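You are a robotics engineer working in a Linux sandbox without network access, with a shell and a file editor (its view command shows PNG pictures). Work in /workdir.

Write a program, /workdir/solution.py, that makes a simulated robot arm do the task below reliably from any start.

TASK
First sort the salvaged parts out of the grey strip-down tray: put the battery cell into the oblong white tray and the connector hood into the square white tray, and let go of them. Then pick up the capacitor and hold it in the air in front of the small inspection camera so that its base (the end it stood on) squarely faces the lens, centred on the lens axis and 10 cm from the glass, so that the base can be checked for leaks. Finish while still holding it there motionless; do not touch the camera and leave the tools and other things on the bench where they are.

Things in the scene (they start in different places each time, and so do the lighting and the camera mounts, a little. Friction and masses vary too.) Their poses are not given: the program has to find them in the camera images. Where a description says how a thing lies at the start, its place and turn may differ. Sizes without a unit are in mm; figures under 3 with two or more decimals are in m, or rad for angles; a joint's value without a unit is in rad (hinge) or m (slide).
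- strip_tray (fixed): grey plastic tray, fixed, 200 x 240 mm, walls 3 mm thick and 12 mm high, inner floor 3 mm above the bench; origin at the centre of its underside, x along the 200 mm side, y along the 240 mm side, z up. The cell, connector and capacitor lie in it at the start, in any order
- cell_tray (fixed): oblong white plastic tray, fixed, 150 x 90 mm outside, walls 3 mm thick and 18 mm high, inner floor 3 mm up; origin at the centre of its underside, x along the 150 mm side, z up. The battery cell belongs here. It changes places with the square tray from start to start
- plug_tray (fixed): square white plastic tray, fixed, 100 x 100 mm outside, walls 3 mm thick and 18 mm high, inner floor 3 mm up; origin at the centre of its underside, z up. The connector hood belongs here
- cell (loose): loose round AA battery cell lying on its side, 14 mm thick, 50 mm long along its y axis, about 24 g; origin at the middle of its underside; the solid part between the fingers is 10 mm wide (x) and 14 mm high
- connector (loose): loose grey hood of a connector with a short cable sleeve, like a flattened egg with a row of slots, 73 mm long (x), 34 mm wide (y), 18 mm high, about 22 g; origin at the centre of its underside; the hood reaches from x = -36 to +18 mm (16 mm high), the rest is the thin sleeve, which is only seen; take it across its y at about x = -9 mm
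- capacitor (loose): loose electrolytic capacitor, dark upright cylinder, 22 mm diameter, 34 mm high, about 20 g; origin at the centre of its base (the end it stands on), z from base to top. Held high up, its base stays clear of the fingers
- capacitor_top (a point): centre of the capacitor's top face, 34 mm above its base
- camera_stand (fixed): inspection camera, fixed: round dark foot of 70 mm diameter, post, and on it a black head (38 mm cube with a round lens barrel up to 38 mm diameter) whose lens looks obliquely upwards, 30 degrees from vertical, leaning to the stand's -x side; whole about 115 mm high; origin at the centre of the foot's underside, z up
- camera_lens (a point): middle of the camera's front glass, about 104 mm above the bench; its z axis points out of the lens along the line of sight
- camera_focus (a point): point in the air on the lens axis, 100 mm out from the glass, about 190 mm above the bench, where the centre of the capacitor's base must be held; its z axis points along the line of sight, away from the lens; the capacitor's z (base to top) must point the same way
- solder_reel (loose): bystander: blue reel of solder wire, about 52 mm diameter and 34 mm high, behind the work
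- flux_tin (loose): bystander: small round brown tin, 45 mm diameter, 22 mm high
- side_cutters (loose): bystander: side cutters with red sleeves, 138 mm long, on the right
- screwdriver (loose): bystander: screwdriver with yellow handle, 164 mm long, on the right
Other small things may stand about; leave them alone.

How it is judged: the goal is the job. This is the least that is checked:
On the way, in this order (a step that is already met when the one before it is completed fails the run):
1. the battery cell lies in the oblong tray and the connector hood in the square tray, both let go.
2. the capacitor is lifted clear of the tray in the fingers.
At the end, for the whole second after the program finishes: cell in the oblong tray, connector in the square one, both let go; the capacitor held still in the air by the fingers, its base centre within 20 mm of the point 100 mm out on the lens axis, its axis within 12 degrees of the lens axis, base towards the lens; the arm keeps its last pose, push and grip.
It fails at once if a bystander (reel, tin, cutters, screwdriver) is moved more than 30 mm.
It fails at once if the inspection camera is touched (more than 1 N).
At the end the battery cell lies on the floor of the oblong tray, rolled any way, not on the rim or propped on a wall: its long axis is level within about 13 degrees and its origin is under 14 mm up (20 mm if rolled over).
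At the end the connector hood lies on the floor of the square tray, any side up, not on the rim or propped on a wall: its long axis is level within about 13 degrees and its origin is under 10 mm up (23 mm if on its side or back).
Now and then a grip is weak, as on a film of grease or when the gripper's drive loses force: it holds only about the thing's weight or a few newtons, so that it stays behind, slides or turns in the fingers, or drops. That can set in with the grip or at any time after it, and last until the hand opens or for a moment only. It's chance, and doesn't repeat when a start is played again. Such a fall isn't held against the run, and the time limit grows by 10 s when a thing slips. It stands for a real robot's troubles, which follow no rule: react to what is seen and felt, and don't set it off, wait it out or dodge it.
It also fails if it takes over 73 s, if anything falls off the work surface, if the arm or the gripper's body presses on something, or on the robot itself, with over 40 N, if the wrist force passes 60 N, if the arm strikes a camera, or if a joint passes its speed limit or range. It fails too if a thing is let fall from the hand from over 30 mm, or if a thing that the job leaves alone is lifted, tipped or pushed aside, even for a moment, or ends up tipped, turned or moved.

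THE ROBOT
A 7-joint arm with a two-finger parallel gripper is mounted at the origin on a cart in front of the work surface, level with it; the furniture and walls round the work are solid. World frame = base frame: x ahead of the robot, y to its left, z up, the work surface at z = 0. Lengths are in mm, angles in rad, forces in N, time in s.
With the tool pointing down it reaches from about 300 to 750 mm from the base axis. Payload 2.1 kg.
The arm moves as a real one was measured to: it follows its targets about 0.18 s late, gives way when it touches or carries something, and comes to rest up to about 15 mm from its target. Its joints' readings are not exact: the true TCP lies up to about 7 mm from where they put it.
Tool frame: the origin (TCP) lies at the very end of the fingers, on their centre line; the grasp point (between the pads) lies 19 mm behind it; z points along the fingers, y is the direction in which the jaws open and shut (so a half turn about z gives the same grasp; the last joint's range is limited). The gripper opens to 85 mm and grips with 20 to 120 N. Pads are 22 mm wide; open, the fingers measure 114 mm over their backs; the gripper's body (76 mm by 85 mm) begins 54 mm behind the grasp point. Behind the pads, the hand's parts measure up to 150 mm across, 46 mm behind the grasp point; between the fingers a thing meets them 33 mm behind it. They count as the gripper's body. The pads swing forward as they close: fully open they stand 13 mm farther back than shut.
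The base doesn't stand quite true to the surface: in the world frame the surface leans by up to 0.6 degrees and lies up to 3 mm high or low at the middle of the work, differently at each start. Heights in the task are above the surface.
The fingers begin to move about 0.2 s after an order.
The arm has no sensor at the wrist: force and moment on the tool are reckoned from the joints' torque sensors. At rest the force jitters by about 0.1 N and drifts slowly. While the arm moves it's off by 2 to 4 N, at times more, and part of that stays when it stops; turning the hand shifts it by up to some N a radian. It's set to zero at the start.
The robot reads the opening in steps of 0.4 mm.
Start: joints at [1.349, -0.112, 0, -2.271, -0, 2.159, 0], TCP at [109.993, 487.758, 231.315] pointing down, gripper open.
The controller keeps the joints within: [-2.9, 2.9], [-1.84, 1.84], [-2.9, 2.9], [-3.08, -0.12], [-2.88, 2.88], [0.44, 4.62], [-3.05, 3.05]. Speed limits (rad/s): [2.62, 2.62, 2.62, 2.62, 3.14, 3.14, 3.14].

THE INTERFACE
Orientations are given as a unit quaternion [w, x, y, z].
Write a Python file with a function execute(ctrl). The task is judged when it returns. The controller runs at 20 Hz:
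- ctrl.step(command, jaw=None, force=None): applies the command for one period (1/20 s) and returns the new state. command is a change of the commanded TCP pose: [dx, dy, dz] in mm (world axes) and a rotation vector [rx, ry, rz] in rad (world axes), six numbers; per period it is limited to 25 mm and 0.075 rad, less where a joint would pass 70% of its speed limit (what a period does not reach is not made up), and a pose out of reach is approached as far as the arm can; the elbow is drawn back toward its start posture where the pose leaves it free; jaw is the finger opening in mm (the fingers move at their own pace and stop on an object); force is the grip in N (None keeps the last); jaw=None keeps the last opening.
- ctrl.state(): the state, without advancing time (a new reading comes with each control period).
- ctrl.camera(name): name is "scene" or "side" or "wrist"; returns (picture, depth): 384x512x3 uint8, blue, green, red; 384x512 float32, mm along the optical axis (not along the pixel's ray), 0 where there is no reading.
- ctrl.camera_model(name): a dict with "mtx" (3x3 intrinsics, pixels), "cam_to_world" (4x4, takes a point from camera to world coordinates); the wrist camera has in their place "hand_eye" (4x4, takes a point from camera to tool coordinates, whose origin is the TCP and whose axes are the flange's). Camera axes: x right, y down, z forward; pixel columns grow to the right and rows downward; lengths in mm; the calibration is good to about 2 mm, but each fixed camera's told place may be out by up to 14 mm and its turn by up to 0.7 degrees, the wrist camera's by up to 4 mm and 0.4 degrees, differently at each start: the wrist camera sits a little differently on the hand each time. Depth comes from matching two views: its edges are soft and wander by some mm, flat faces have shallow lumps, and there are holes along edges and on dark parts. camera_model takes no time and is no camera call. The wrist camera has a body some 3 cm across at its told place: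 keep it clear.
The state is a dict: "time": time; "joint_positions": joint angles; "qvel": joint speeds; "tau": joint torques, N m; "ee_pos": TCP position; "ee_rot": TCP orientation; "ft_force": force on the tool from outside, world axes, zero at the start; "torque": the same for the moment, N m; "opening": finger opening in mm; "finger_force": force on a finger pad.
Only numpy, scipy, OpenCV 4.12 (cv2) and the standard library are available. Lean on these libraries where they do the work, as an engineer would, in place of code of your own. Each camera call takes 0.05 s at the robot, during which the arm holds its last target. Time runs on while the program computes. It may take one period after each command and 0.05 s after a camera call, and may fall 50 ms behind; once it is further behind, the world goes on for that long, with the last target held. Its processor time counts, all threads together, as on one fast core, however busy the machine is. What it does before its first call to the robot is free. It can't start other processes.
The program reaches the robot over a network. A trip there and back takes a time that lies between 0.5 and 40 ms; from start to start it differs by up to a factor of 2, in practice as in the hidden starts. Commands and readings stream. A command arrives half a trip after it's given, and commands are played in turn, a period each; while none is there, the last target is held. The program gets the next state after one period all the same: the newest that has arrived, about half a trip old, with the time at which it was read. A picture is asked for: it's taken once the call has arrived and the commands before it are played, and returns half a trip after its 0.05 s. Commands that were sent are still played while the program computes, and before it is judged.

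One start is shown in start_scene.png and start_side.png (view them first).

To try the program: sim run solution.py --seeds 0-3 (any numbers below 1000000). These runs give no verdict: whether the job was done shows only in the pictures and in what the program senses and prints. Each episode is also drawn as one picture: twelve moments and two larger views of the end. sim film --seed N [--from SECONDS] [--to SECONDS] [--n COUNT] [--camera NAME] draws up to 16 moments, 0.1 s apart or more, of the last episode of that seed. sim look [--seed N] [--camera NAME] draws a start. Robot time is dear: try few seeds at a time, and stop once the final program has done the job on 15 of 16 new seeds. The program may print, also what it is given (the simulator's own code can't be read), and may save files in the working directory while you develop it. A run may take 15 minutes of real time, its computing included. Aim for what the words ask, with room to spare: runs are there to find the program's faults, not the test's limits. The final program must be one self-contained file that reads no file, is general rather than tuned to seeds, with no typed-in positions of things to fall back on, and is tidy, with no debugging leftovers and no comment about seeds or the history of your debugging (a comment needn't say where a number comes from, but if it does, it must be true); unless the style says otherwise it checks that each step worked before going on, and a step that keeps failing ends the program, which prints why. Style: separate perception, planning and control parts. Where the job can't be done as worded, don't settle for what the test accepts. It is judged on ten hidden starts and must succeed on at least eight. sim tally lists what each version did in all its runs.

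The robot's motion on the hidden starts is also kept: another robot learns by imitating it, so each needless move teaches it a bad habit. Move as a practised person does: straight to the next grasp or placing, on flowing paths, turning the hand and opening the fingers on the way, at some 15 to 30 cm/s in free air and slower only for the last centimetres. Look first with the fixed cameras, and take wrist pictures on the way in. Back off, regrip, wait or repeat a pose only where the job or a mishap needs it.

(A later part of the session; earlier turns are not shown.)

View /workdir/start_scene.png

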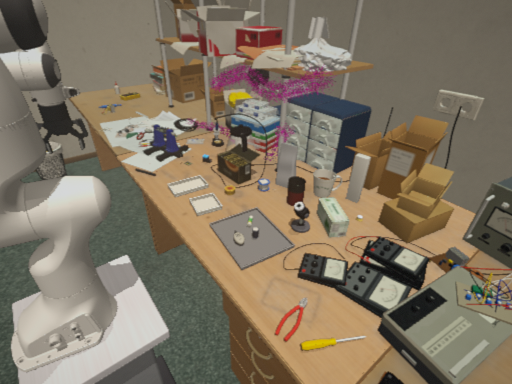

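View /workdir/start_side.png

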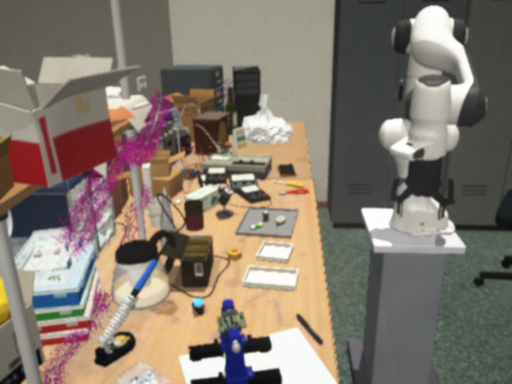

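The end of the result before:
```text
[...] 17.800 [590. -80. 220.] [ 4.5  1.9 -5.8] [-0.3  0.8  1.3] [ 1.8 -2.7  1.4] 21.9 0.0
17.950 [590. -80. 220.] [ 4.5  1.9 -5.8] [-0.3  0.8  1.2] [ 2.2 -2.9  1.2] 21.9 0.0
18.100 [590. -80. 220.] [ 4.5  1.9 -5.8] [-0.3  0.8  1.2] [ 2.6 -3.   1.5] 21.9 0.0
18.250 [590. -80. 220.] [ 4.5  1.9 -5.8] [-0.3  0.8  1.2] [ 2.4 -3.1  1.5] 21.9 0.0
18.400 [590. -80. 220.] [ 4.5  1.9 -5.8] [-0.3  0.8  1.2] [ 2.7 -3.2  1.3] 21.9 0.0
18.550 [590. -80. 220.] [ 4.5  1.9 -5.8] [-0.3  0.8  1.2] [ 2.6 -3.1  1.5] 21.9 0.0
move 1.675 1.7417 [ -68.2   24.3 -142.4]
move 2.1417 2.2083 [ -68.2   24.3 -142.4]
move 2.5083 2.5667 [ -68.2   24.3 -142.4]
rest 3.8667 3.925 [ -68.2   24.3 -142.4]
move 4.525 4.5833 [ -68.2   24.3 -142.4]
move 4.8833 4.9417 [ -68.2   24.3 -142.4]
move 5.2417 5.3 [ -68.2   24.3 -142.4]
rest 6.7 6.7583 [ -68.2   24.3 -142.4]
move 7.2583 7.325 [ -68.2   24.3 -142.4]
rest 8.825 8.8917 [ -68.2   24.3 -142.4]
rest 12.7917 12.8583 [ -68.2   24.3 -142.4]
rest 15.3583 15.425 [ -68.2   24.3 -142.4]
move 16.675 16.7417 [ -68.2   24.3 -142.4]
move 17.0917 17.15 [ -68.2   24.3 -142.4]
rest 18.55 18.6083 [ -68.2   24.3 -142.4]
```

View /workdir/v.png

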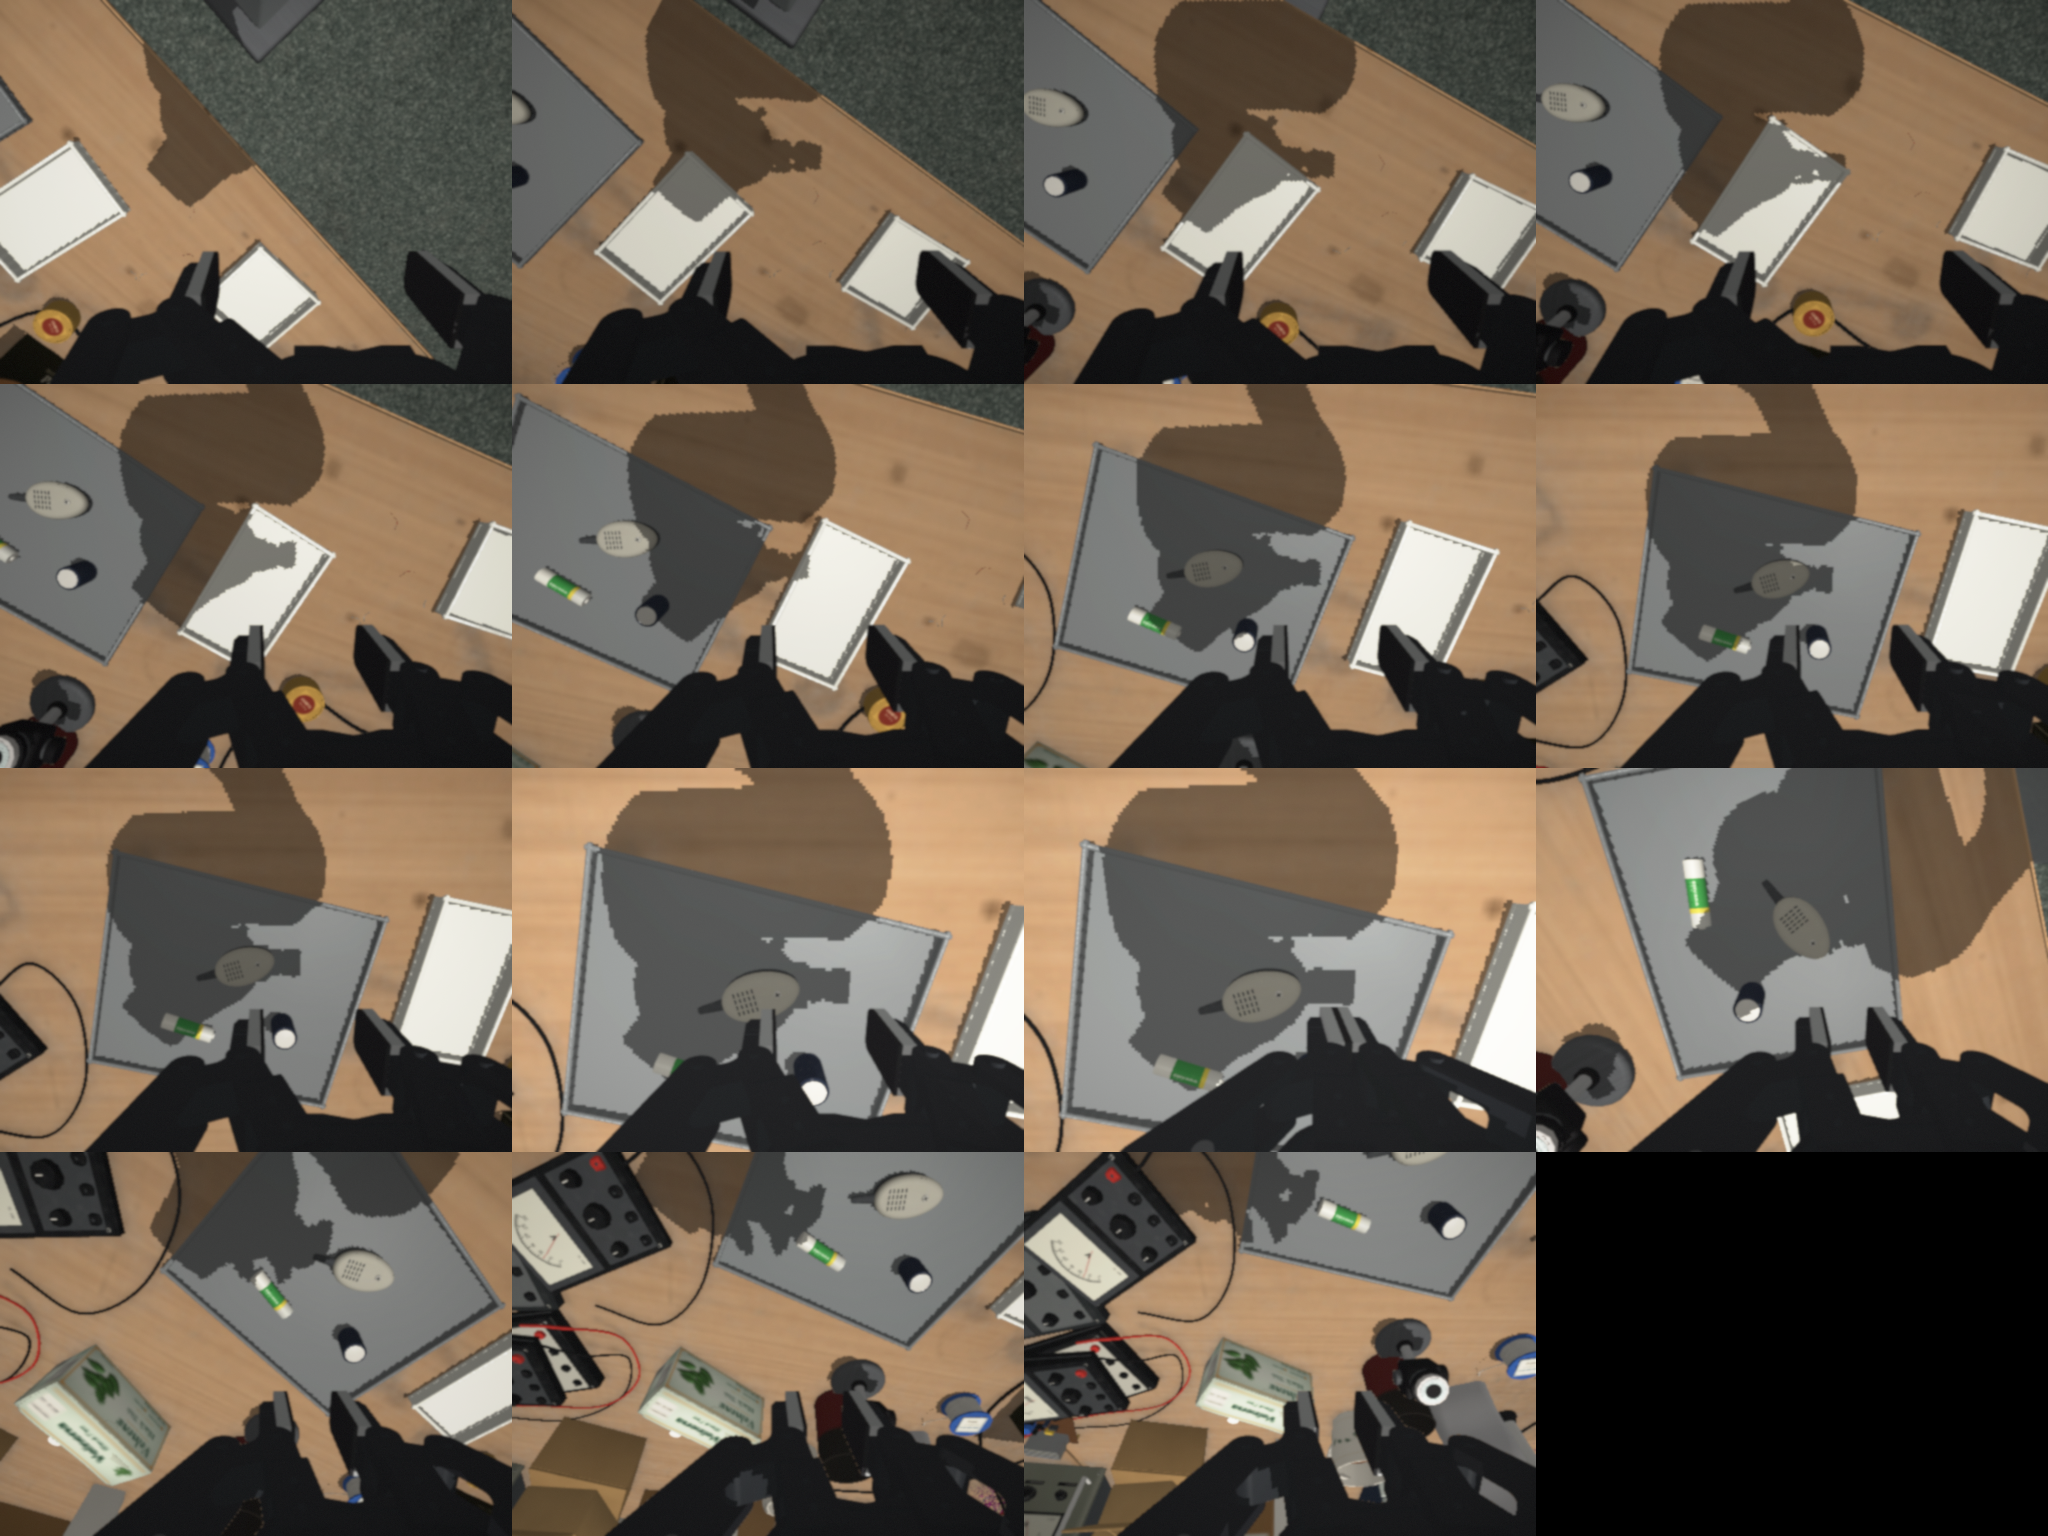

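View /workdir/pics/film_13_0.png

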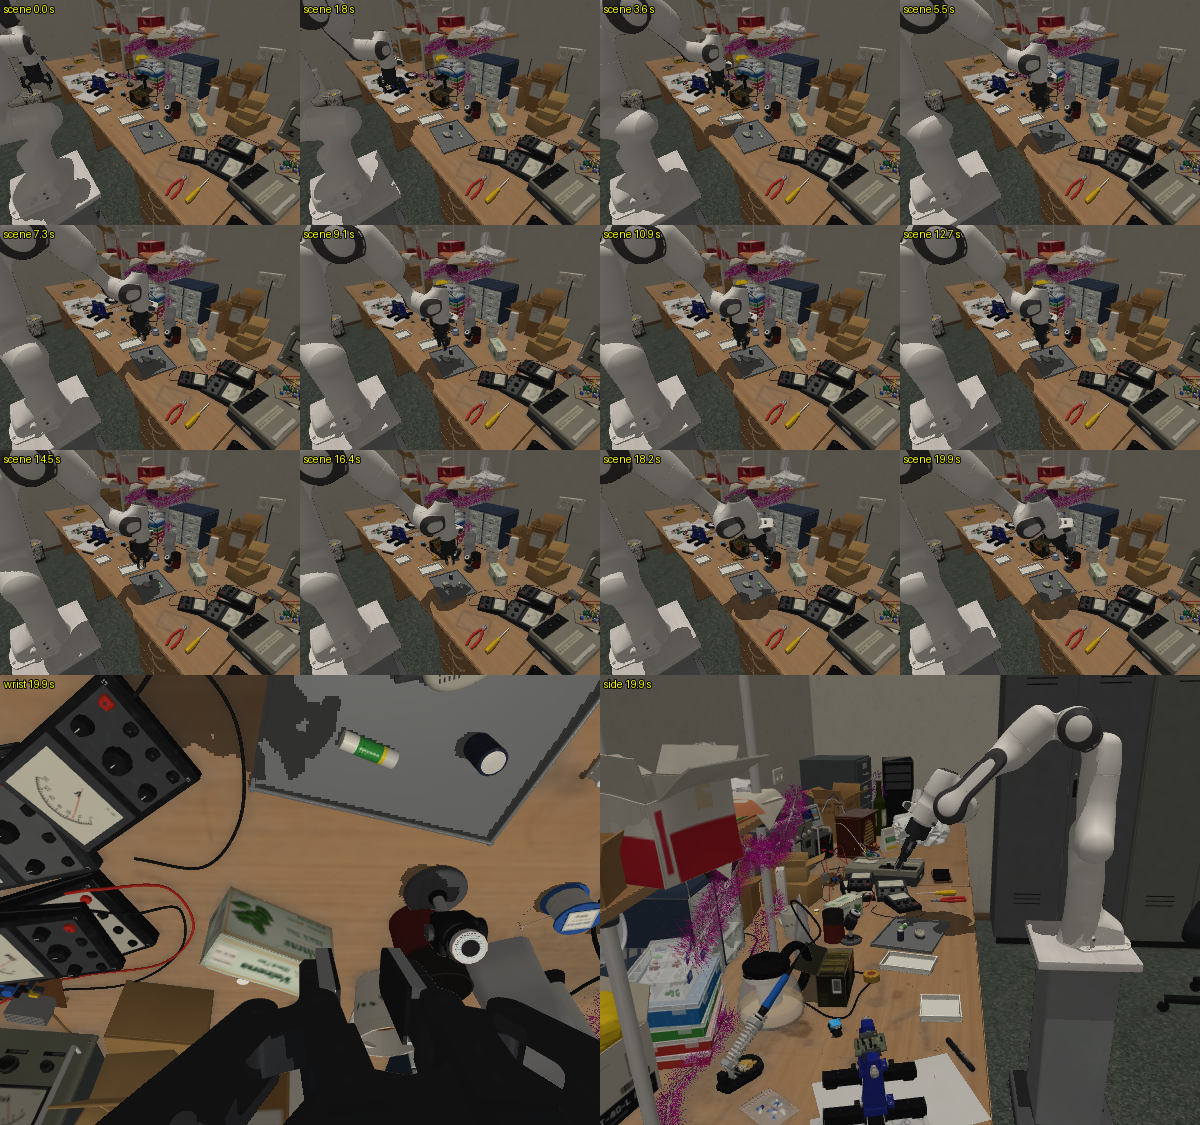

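```bash
cd /workdir; cat > a2.py <<'E'
import pickle,numpy as np,cv2
from scipy.spatial.transform import Rotation as R, Slerp
np.set_printoptions(precision=2,suppress=True,linewidth=200)
d,log,pics=pickle.load(open('data/m0.pkl','rb'))
ts=np.array([s['time'] for s,_,_ in log]); ts,ix=np.unique(ts,return_index=True)
ps=np.array([log[i][0]['ee_pos'] for i in ix]); rs=Slerp(ts,R.from_quat([log[i][0]['ee_rot'] for i in ix],scalar_first=True))
def pose(t):
    T=np.eye(4);T[:3,:3]=rs(t).as_matrix();T[:3,3]=[np.interp(t,ts,ps[:,k]) for k in range(3)];return T
def cloud(dep,K,T):
    v,u=np.mgrid[:384,:512]
    return np.stack([(u-K[0,2])/K[0,0]*dep,(v-K[1,2])/K[1,1]*dep,dep],-1)@T[:3,:3].T+T[:3,3]
t=[]
for k,(tag,(im,dep),a,b,m) in enumerate(pics):
    out=[]
    for dt in (0,.025,.05):
        P=cloud(dep,m['mtx'],pose(b['time']-dt)@m['hand_eye'])
        sel=(dep>0)&(np.hypot(P[...,0]-570,P[...,1]-110)<40)&(P[...,2]>28)&(P[...,2]<50)&(im.max(2)>70)
        out.append(np.median(P[sel],0) if sel.sum()>10 else None)
    fl=(dep>0)&(np.hypot(P[...,0]-540,P[...,1]-70)<25)&(P[...,2]<10)
    print(tag,out,np.median(P[fl][:,2]) if fl.any() else None)
    h=cv2.applyColorMap(np.clip((P[...,2]+10)*255/50,0,255).astype(np.uint8),cv2.COLORMAP_TURBO);h[dep==0]=0
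    if k in(3,5,7,9,11): t.append(h)
    if k==14:
        h=cv2.applyColorMap(np.clip((P[...,2]+10)*255/250,0,255).astype(np.uint8),cv2.COLORMAP_TURBO);h[dep==0]=0;t.append(h)
cv2.imwrite('v.png',np.vstack([np.hstack(t[i:i+3]) for i in range(0,len(t),3)]))
E
python3 a2.py
cat > a3.py <<'E'
import pickle,numpy as np,cv2
from scipy.spatial.transform import Rotation as R
np.set_printoptions(precision=1,suppress=True,linewidth=200)
d,log,pics=pickle.load(open('data/m0.pkl','rb'))
DH=[(0,333,0),(0,0,-1),(0,316,1),(82.5,0,1),(-82.5,384,-1),(0,0,1),(88,107,1)]
def fk(q):
    T=np.eye(4);Z=[];O=[]
    for (a,dd,al),t in zip(DH,q):
        ca,sa=np.cos(al*np.pi/2),np.sin(al*np.pi/2);c,s=np.cos(t),np.sin(t)
        T=T@np.array([[c,-s,0,a],[s*ca,c*ca,-sa,-sa*dd],[s*sa,c*sa,ca,ca*dd],[0,0,0,1]]);Z.append(T[:3,2]);O.append(T[:3,3])
    return T,np.array(Z),np.array(O)
if __name__=='__main__':
  for i,(s,p,q) in enumerate(log):
    T,Z,O=fk(s['joint_positions']);Rm=R.from_quat(s['ee_rot'],scalar_first=True)
    if i%100==0: print('tool',T[:3,:3].T@(s['ee_pos']-T[:3,3]),(R.from_matrix(T[:3,:3]).inv()*Rm).as_rotvec(degrees=True))
    J=np.vstack([np.cross(Z,s['ee_pos']-O).T,Z.T])
    e=np.r_[p-s['ee_pos'],(R.from_quat(q,scalar_first=True)*Rm.inv()).as_rotvec()]
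    W=np.diag([1,1,1,500,500,500.])
    if i%4==0: print(f"{s['time']:.2f}",np.linalg.pinv(W@J)@W@e*1000,s['qvel']*180,s['joint_positions'][2])
E
python3 a3.py
```

View /workdir/v.png

```text
move [None, None, None] None
move [None, None, None] 9.897954789097838
move [None, None, None] 9.813263289935094
rest [None, None, None] 9.765305766687334
move [None, None, None] 9.835350085808216
move [array([575.76, 129.06,  38.25]), array([576.37, 133.76,  38.37]), array([576.22, 140.51,  41.9 ])] 9.687512974386209
move [None, array([565.  ,  78.29,  39.4 ]), array([561.74,  79.45,  37.26])] 9.484348922423294
rest [array([567.48, 115.32,  34.4 ]), array([567.48, 115.3 ,  34.4 ]), array([567.48, 115.28,  34.39])] 9.017344550938788
move [array([561.15, 107.96,  39.06]), array([558.56, 108.66,  40.24]), array([559.95, 108.61,  40.16])] 8.166196836833421
rest [array([557.45, 105.36,  37.31]), array([557.45, 105.33,  37.31]), array([557.45, 105.3 ,  37.31])] 9.136120401966252
rest [array([552.48, 124.34,  38.84]), array([552.48, 124.33,  38.84]), array([552.47, 124.33,  38.84])] 8.986087312887435
rest [array([558.77,  86.  ,  38.1 ]), array([558.77,  86.  ,  38.1 ]), array([558.78,  85.99,  38.1 ])] 9.340506440632907
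move [None, None, None] 9.31632681826676
move [None, None, None] 8.479799525000715
rest [None, None, None] 8.671932068228216
tool [  0.   -0.  173.4] [ 0. -0. -0.]
0.23 [-0. -0. -0. -0. -0.  0.  0.] [-0.1 -0.2 -0.  -0.2 -0.2  0.1  0. ] -2.385807238795528e-06
0.42 [-3.7 -3.2 -3.6 -4.8 -0.5  1.6  1.1] [ 0.1 -0.1  0.  -0.1 -0.1 -0.1 -0.1] -1.001858015347241e-06
0.62 [-16.7 -15.9 -16.1 -23.4  -2.8   8.2   5.7] [ -2.5  -0.1 -10.3  -2.4   0.1  -0.2  -0.1] -0.0045539975836381055
0.82 [-32.7 -38.  -30.8 -50.3  -8.1  20.9  14.1] [-24.4   0.  -20.4 -11.   -0.   -0.1  -0.1] -0.02107863167690323
1.02 [-47.8 -57.2 -43.6 -71.1 -17.4  33.2  24. ] [-44.   -7.  -33.6 -23.    0.   11.4  -0. ] -0.05159632979777551
1.23 [-60.9 -52.2 -53.5 -66.7 -27.5  36.1  32.4] [-62.  -11.7 -44.9 -26.4  -7.5  16.2  -0. ] -0.09616915050650446
1.43 [-67.5 -24.4 -59.2 -39.2 -27.6  34.7  36.4] [-74.1  -0.2 -51.5 -14.1  -8.   18.6  -0.2] -0.15110842324455287
1.62 [-64.9  25.5 -58.9   6.9 -20.2  30.8  35. ] [-77.4   6.8 -50.8  -0.2  -0.   17.9   0.1] -0.20961359044361466
1.84 [-37.2  61.3 -35.9  52.6  -3.   11.9  30. ] [-50.2  26.4 -32.4  11.1  -0.2  13.6   0.1] -0.2649442958939736
2.04 [-42.8  88.6 -45.5  84.3  21.9   4.6  18.6] [-54.7  50.  -22.6  45.   -0.1   6.1   9.4] -0.29252291412854997
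2.26 [-20.9  67.8 -20.7  69.3  30.5  -2.5  14.5] [-51.2  57.3 -15.9  53.5  16.3   0.1  -0.2] -0.31705867452188774
2.46 [-18.6  57.5 -15.9  65.   31.2  -7.4  14.5] [-32.   37.7   0.5  36.9  15.9   0.2   0.9] -0.3237636124394584
2.67 [ -8.   34.   -5.4  43.5  23.1 -10.5  15.9] [-21.1  23.2   0.4  23.    5.7   0.1   0.2] -0.32376122321606976
2.87 [ -2.2  20.2  -0.2  30.4  19.3 -11.4  15.6] [-18.5   8.6  12.8   9.6  -0.   -0.1   3.5] -0.3191755583469627
3.07 [ -0.9  15.2   0.6  25.   16.  -11.3  14.2] [-17.1   0.3  18.7   1.3   0.   -0.1   3.3] -0.3006681191911532
3.27 [ -1.3  14.4  -0.3  24.1  12.6 -11.2  13.8] [-17.   -0.1  17.9   0.3  -0.2   0.    1.3] -0.2802373433894044
3.47 [ -0.9  13.7  -0.6  23.7   9.5 -11.1  15. ] [-16.4   0.3  16.4   0.4   0.2  -0.    0.5] -0.26142447955729964
3.67 [ -0.4  13.2  -0.7  23.3   6.6 -11.   16.3] [-15.   -0.1  15.2   0.4   0.2  -0.    0.8] -0.24402111765787002
3.87 [ -0.2  12.7  -1.   23.    4.  -10.9  17.4] [-13.9   0.   14.    0.2  -0.1  -0.1   1. ] -0.22779819661315948
4.08 [-1.1 10.9 -2.4 20.4  1.6 -9.9 18.7] [-9.1 -0.1  9.4  0.2 -0.1 -0.2  0.9] -0.21440877817429752
4.28 [-10.2  -2.9 -12.6  -1.3  -1.9  -1.6  22. ] [-15.9   0.    7.6  -0.1   0.2   0.1   4.5] -0.20384682576951266
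4.47 [-23.7 -31.8 -28.  -47.3  -7.1  16.7  26.9] [-35.7   0.1   0.5  -5.1   0.1  -0.1   5.7] -0.2013365623800276
4.68 [-24.1 -53.3 -30.1 -70.1 -12.4  31.4  30.8] [-41.   -4.9  -8.1 -20.5   0.1   7.   -0.2] -0.20453257457268825
4.88 [-37.2 -65.6 -43.6 -85.4 -17.7  38.5  32.5] [-48.5 -19.6 -20.7 -37.2  -0.3  16.8   5.9] -0.22102359686994627
5.09 [-28.  -49.3 -33.2 -61.8 -20.9  31.7  32.2] [-42.7 -17.7 -18.2 -27.8  -0.1  11.3  -0.1] -0.24759660003234507
tool [ -0.   -0.  173.4] [ 0. -0.  0.]
5.30 [-18.4 -35.4 -22.4 -42.1 -21.5  24.8  31.2] [-48.3  -8.3 -14.8 -19.7  -1.2  11.9  -0. ] -0.267012499585233
5.50 [-10.8 -29.2 -14.3 -31.4 -20.7  20.6  29.9] [-29.1  -2.4  -1.3  -7.8  -0.2   5.9  -0. ] -0.27772003760153435
5.70 [ -1.3 -27.9  -4.8 -26.1 -20.9  16.7  29.7] [-15.9  -0.   -0.   -2.6   0.2   2.4  -0.2] -0.2778235318119107
5.90 [  2.9 -28.   -0.6 -25.  -21.3  15.8  29.9] [-13.    0.   12.8   0.1  -0.1   0.1   0.3] -0.27225376291647957
6.10 [  1.8 -28.   -1.7 -25.  -21.9  15.6  28.4] [-13.7   0.2  15.9  -0.3  -0.1   0.2   1.7] -0.2552623555793795
6.30 [  1.3 -28.1  -2.1 -25.  -22.4  15.5  28.1] [-14.5  -0.2  14.4  -0.1   0.1  -0.    0.1] -0.23845181810973384
6.50 [  1.5 -27.9  -1.9 -25.  -22.9  15.5  28.4] [-13.6  -0.1  13.4  -0.1  -0.3   0.2   0.1] -0.22313306170852737
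6.70 [  1.6 -27.8  -1.9 -25.  -23.   15.5  28.7] [-12.5   0.1  12.6   0.1  -0.3   0.1   0.2] -0.20876055456387932
6.91 [  1.4 -24.1  -1.8 -26.8 -21.9  20.8  27.9] [-8.5 -0.   8.7  0.  -0.   0.2 -0. ] -0.19681583793893706
7.11 [  0.9   4.5  -1.3 -35.4 -14.   54.7  22. ] [-10.7  -0.1  10.8 -13.5  -0.2  19.2   0.1] -0.18562478789897652
7.33 [  0.4  35.7  -0.6 -20.9  -4.3  61.9  15. ] [-10.9  23.9  11.3 -27.8   0.1  57.5  -0. ] -0.1723279727462636
7.53 [ -0.9  53.    0.7 -13.5   9.9  72.2   5.2] [ -8.5  40.5  10.1 -11.4  -0.   52.3  -0.1] -0.1623799296886976
7.72 [-2.4 32.   1.6 -5.1 15.4 43.7  1.6] [-10.   43.8  11.3  -4.6  -0.   44.7   0. ] -0.15003388352390457
7.92 [-2.5 -0.6  0.9 -3.3 13.4 14.3  3. ] [-8.6 14.3  8.7 -0.  -0.  11.  -0.2] -0.13885367746511165
8.12 [-1.9 -4.4  0.3 -3.3 10.9 11.   4.7] [-7.8 -0.   7.4  0.   0.1  1.   0.2] -0.13007883079900812
8.32 [-1.2 -4.6 -0.1 -3.3  8.6 10.7  6.4] [-7.   0.   7.   0.1 -0.1  0.4 -0.1] -0.12217130479620303
8.53 [-0.8 -4.7 -0.7 -3.3  6.4 10.6  7.9] [-6.7  0.   6.5 -0.2 -0.2 -0.   0.1] -0.11473470068211805
8.72 [-0.3 -4.9 -1.2 -3.4  4.5 10.5  9.3] [-6.  -0.1  6.1  0.1  0.1  0.3  0. ] -0.10782529919912581
8.94 [ 0.1 -4.6 -1.6 -2.8  2.5 10.2 10.6] [-4.6 -0.   4.7  0.3  0.1 -0.1  0. ] -0.10101103110303478
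9.14 [-0.5  6.2 -1.8 13.4  2.8  4.5  9.8] [-5.   0.   4.7  0.1 -0.   1.1  0. ] -0.09659311472825231
9.34 [ 0.1  6.6 -1.9 13.7  1.1  3.4 11. ] [-5.3 -0.2  4.8  0.5  0.2  0.2  0.1] -0.09119105833321065
9.54 [ 0.6  6.5 -2.2 13.4 -0.5  3.5 12.1] [-4.5 -0.   4.5  0.1 -0.   0.2 -0. ] -0.08601856800205386
9.74 [ 0.9  6.4 -2.7 13.3 -2.   3.5 13.2] [-4.4  0.1  4.2 -0.  -0.1  0.   0.1] -0.08116491381978032
9.94 [ 1.2  6.3 -3.  13.3 -3.4  3.5 14.1] [-3.9  0.   3.9  0.1 -0.2  0.1 -0.1] -0.0766762595901044
10.14 [ 1.5  6.3 -3.3 13.2 -4.6  3.5 15. ] [-3.8  0.2  3.5  0.1  0.   0.1 -0.1] -0.0725288431258211
tool [  0.   -0.  173.4] [ 0. -0.  0.]
10.34 [ 4.8  6.7 -1.8 13.9 -6.3  3.4 21.1] [-3.1 -0.   3.5  0.1  0.  -0.   0.1] -0.06866173179627601
10.54 [ 5.7  7.1 -2.2 14.2 -7.9  3.2 24.8] [-0.1  0.1  7.2  0.5  0.  -0.1  5.8] -0.06322475360283762
10.74 [ 2.7  7.  -4.8 13.8 -9.   3.2 21.1] [-0.2  0.1  2.1  0.3  0.2  0.   1.7] -0.057622556802492106
10.94 [ 2.8  7.  -5.  13.8 -9.6  3.2 21.2] [-3.   0.1  2.  -0.1  0.   0.3  0.2] -0.05557150355910322
11.14 [  3.3   7.   -4.8  13.8 -10.4   3.2  21.8] [-2.3  0.1  2.1  0.1 -0.1 -0.1  0.1] -0.05325604033330866
11.34 [  3.4   7.   -5.   13.8 -11.2   3.2  22.3] [-2.1  0.1  2.1 -0.2  0.1  0.1  0. ] -0.05080754849994209
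11.54 [  3.5   7.3  -5.2  13.7 -11.8   3.6  22.7] [-1.9  0.1  1.9 -0.  -0.1  0.   0.2] -0.048532452939392824
11.74 [  3.5  17.6  -5.   12.7 -11.3  14.6  22.2] [-2.   0.   2.   0.1  0.1  1.5  0.2] -0.04640323208781228
11.94 [  3.7  15.3  -5.2  12.7 -12.   11.   22.6] [-1.6  3.8  1.7  0.   0.1  3.3  0. ] -0.0443287734998552
12.14 [  3.9  12.5  -5.5  12.7 -12.5   8.8  22.9] [-1.6  0.9  1.4 -0.   0.   0.6  0.1] -0.042504020670646396
12.34 [  4.   12.3  -5.6  12.7 -13.1   8.7  23.2] [-1.5 -0.   1.4  0.1 -0.1 -0.1 -0.1] -0.040836289983254656
12.54 [  4.1  12.3  -5.8  12.7 -13.6   8.7  23.4] [-1.4  0.   1.2 -0.2 -0.  -0.1  0.1] -0.03930265759588906
12.74 [  4.2  12.3  -5.9  12.7 -14.    8.7  23.6] [-1.3 -0.   1.3  0.1 -0.   0.1  0.1] -0.037874241105683645
12.96 [  3.9  12.   -5.7  12.7 -14.6   8.4  20.7] [-0.8 -0.   0.7  0.  -0.  -0.1  0.1] -0.0365676999400984
13.16 [ -3.7   5.8   0.8  12.5 -17.    2.3 -43. ] [-3.4  0.1  4.8  0.1 -7.5 -0.1  0. ] -0.034307862088394675
13.36 [ -21.5  -11.3   13.9   10.9  -16.4  -13.7 -175.1] [ -11.9   -0.1   13.6    1.4   -4.8   -0.  -104.9] -0.023718924679899615
13.56 [ -31.4  -35.1   22.7    5.7  -21.8  -37.7 -264.9] [ -22.8   -5.7   19.     2.7   -2.2   -0.  -211.8] -0.005121589111674769
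13.76 [ -30.8  -45.6   23.9    4.5  -22.9  -56.2 -291.2] [ -22.9  -21.7   18.9   -0.    -0.3  -19.8 -261.6] 0.016874037774730746
13.96 [ -21.   -37.9   15.8    5.5  -21.9  -50.4 -243.9] [ -15.3  -25.2   13.2   -0.1    0.1  -24.8 -239.4] 0.03539974490272989
14.16 [ -10.4  -24.6    6.     6.1  -20.4  -37.7 -144.7] [  -5.9  -16.1    5.3   -0.1   -0.   -15.6 -157.8] 0.045775432208571824
14.36 [ -3.6 -15.4  -0.7   6.  -19.5 -27.8 -49.8] [  0.   -4.7   0.4   0.1   0.1  -4.6 -58.5] 0.04817076608805871
14.56 [ -1.8 -14.2  -2.6   5.8 -18.5 -25.8 -19. ] [ 0.   0.2 -0.  -0.1 -0.8 -0.  -9.4] 0.048255583161504564
14.76 [ -1.5 -14.2  -2.8   5.8 -18.2 -25.6 -14.2] [ 0.  -0.2 -0.1  0.   0.   0.  -1.7] 0.04825482165129037
14.96 [ -1.5 -14.2  -2.9   5.8 -18.2 -25.6 -13.3] [-0.1 -0.1 -0.1 -0.   0.2  0.2 -0.4] 0.04825484527374515
15.16 [ -1.5 -14.2  -2.9   5.8 -18.2 -25.6 -13.1] [-0.  -0.1 -0.  -0.2  0.   0.1 -0.3] 0.048250321769020714
tool [  0.   -0.  173.4] [0. 0. 0.]
15.36 [ -1.4 -14.2  -2.9   5.7 -18.2 -25.6 -12.9] [-0.1 -0.   0.  -0.   0.2 -0.1 -0.2] 0.04825308778551758
15.57 [ -2.1 -15.2  -3.5   5.  -16.4 -24.  -11.1] [ 0.   0.1  0.   0.1 -0.1  0.1 -0. ] 0.04825415438610247
15.78 [ -8.1 -25.3  -8.6  -2.4   1.3  -9.1   6.1] [-0.1 -1.4 -4.7  0.1  0.1 -0.1  0.1] 0.047176757864562706
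15.97 [-17.2 -43.2 -15.8 -19.6  41.   27.3  45.9] [ -1.2 -11.6 -18.7  -0.1  19.    1.9  16.3] 0.0335096219671264
16.18 [-23.2 -61.1 -22.6 -44.9  65.3  64.8  82.5] [-15.9 -18.3 -18.1  -1.5  49.2  36.8  52. ] 0.013457140036205925
16.38 [-22.6 -70.9 -23.9 -61.   76.   86.9 113.2] [-21.6 -28.5 -19.5 -19.9  62.   66.6  81.3] -0.007942440344306221
16.57 [-17.5 -65.1 -19.3 -58.3  71.9  94.6 134.9] [-19.9 -30.3 -15.6 -25.2  58.7  81.3 108.4] -0.028165695267302594
16.79 [ -8.2 -42.8  -7.6 -40.4  37.9  64.4 106. ] [-14.  -21.2  -8.  -18.5  28.1  65.3  95.2] -0.04258954229544709
16.99 [ -9.8 -35.3  -6.  -34.2  29.8  73.8 125.3] [-10.   -8.6  -0.2 -11.4  15.2  67.1 115.1] -0.04662323780979611
17.20 [ -6.5 -28.3  -2.4 -25.9  11.2  40.1  79.6] [-10.2  -3.7  -0.1  -5.1   0.1  42.5  82.3] -0.046775020946691254
17.40 [ -5.  -25.7  -0.7 -23.4   1.5  29.2  60.2] [-4.3 -0.9 -0.  -2.  -0.  23.8 52.5] -0.04678447353977665
17.60 [ -2.9 -25.   -0.3 -22.2  -1.9  14.7  29.6] [-1.4 -0.1  0.1 -0.5  0.   6.2 16.6] -0.04677751860024987
17.80 [ -2.4 -24.9  -0.3 -22.1  -2.3  12.4  21.4] [-0.1  0.1 -0.2 -0.2 -0.   0.4  2.6] -0.046778602752101384
18.00 [ -2.3 -24.9  -0.4 -22.   -2.3  12.3  20.2] [ 0.1  0.1  0.   0.  -0.1  0.1  0.5] -0.046777549267346084
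18.20 [ -2.3 -24.9  -0.4 -22.   -2.3  12.2  20. ] [ 0.  -0.1  0.1 -0.1 -0.1  0.2  0.1] -0.04678133194623524
18.40 [ -2.3 -24.9  -0.4 -22.   -2.3  12.2  20. ] [-0.1  0.3  0.  -0.1 -0.   0.1 -0. ] -0.046780479021929715
18.61 [ -2.3 -24.9  -0.4 -22.   -2.3  12.2  20. ] [ 0.2  0.1 -0.1  0.2  0.1 -0.  -0. ] -0.04677561302188391
```

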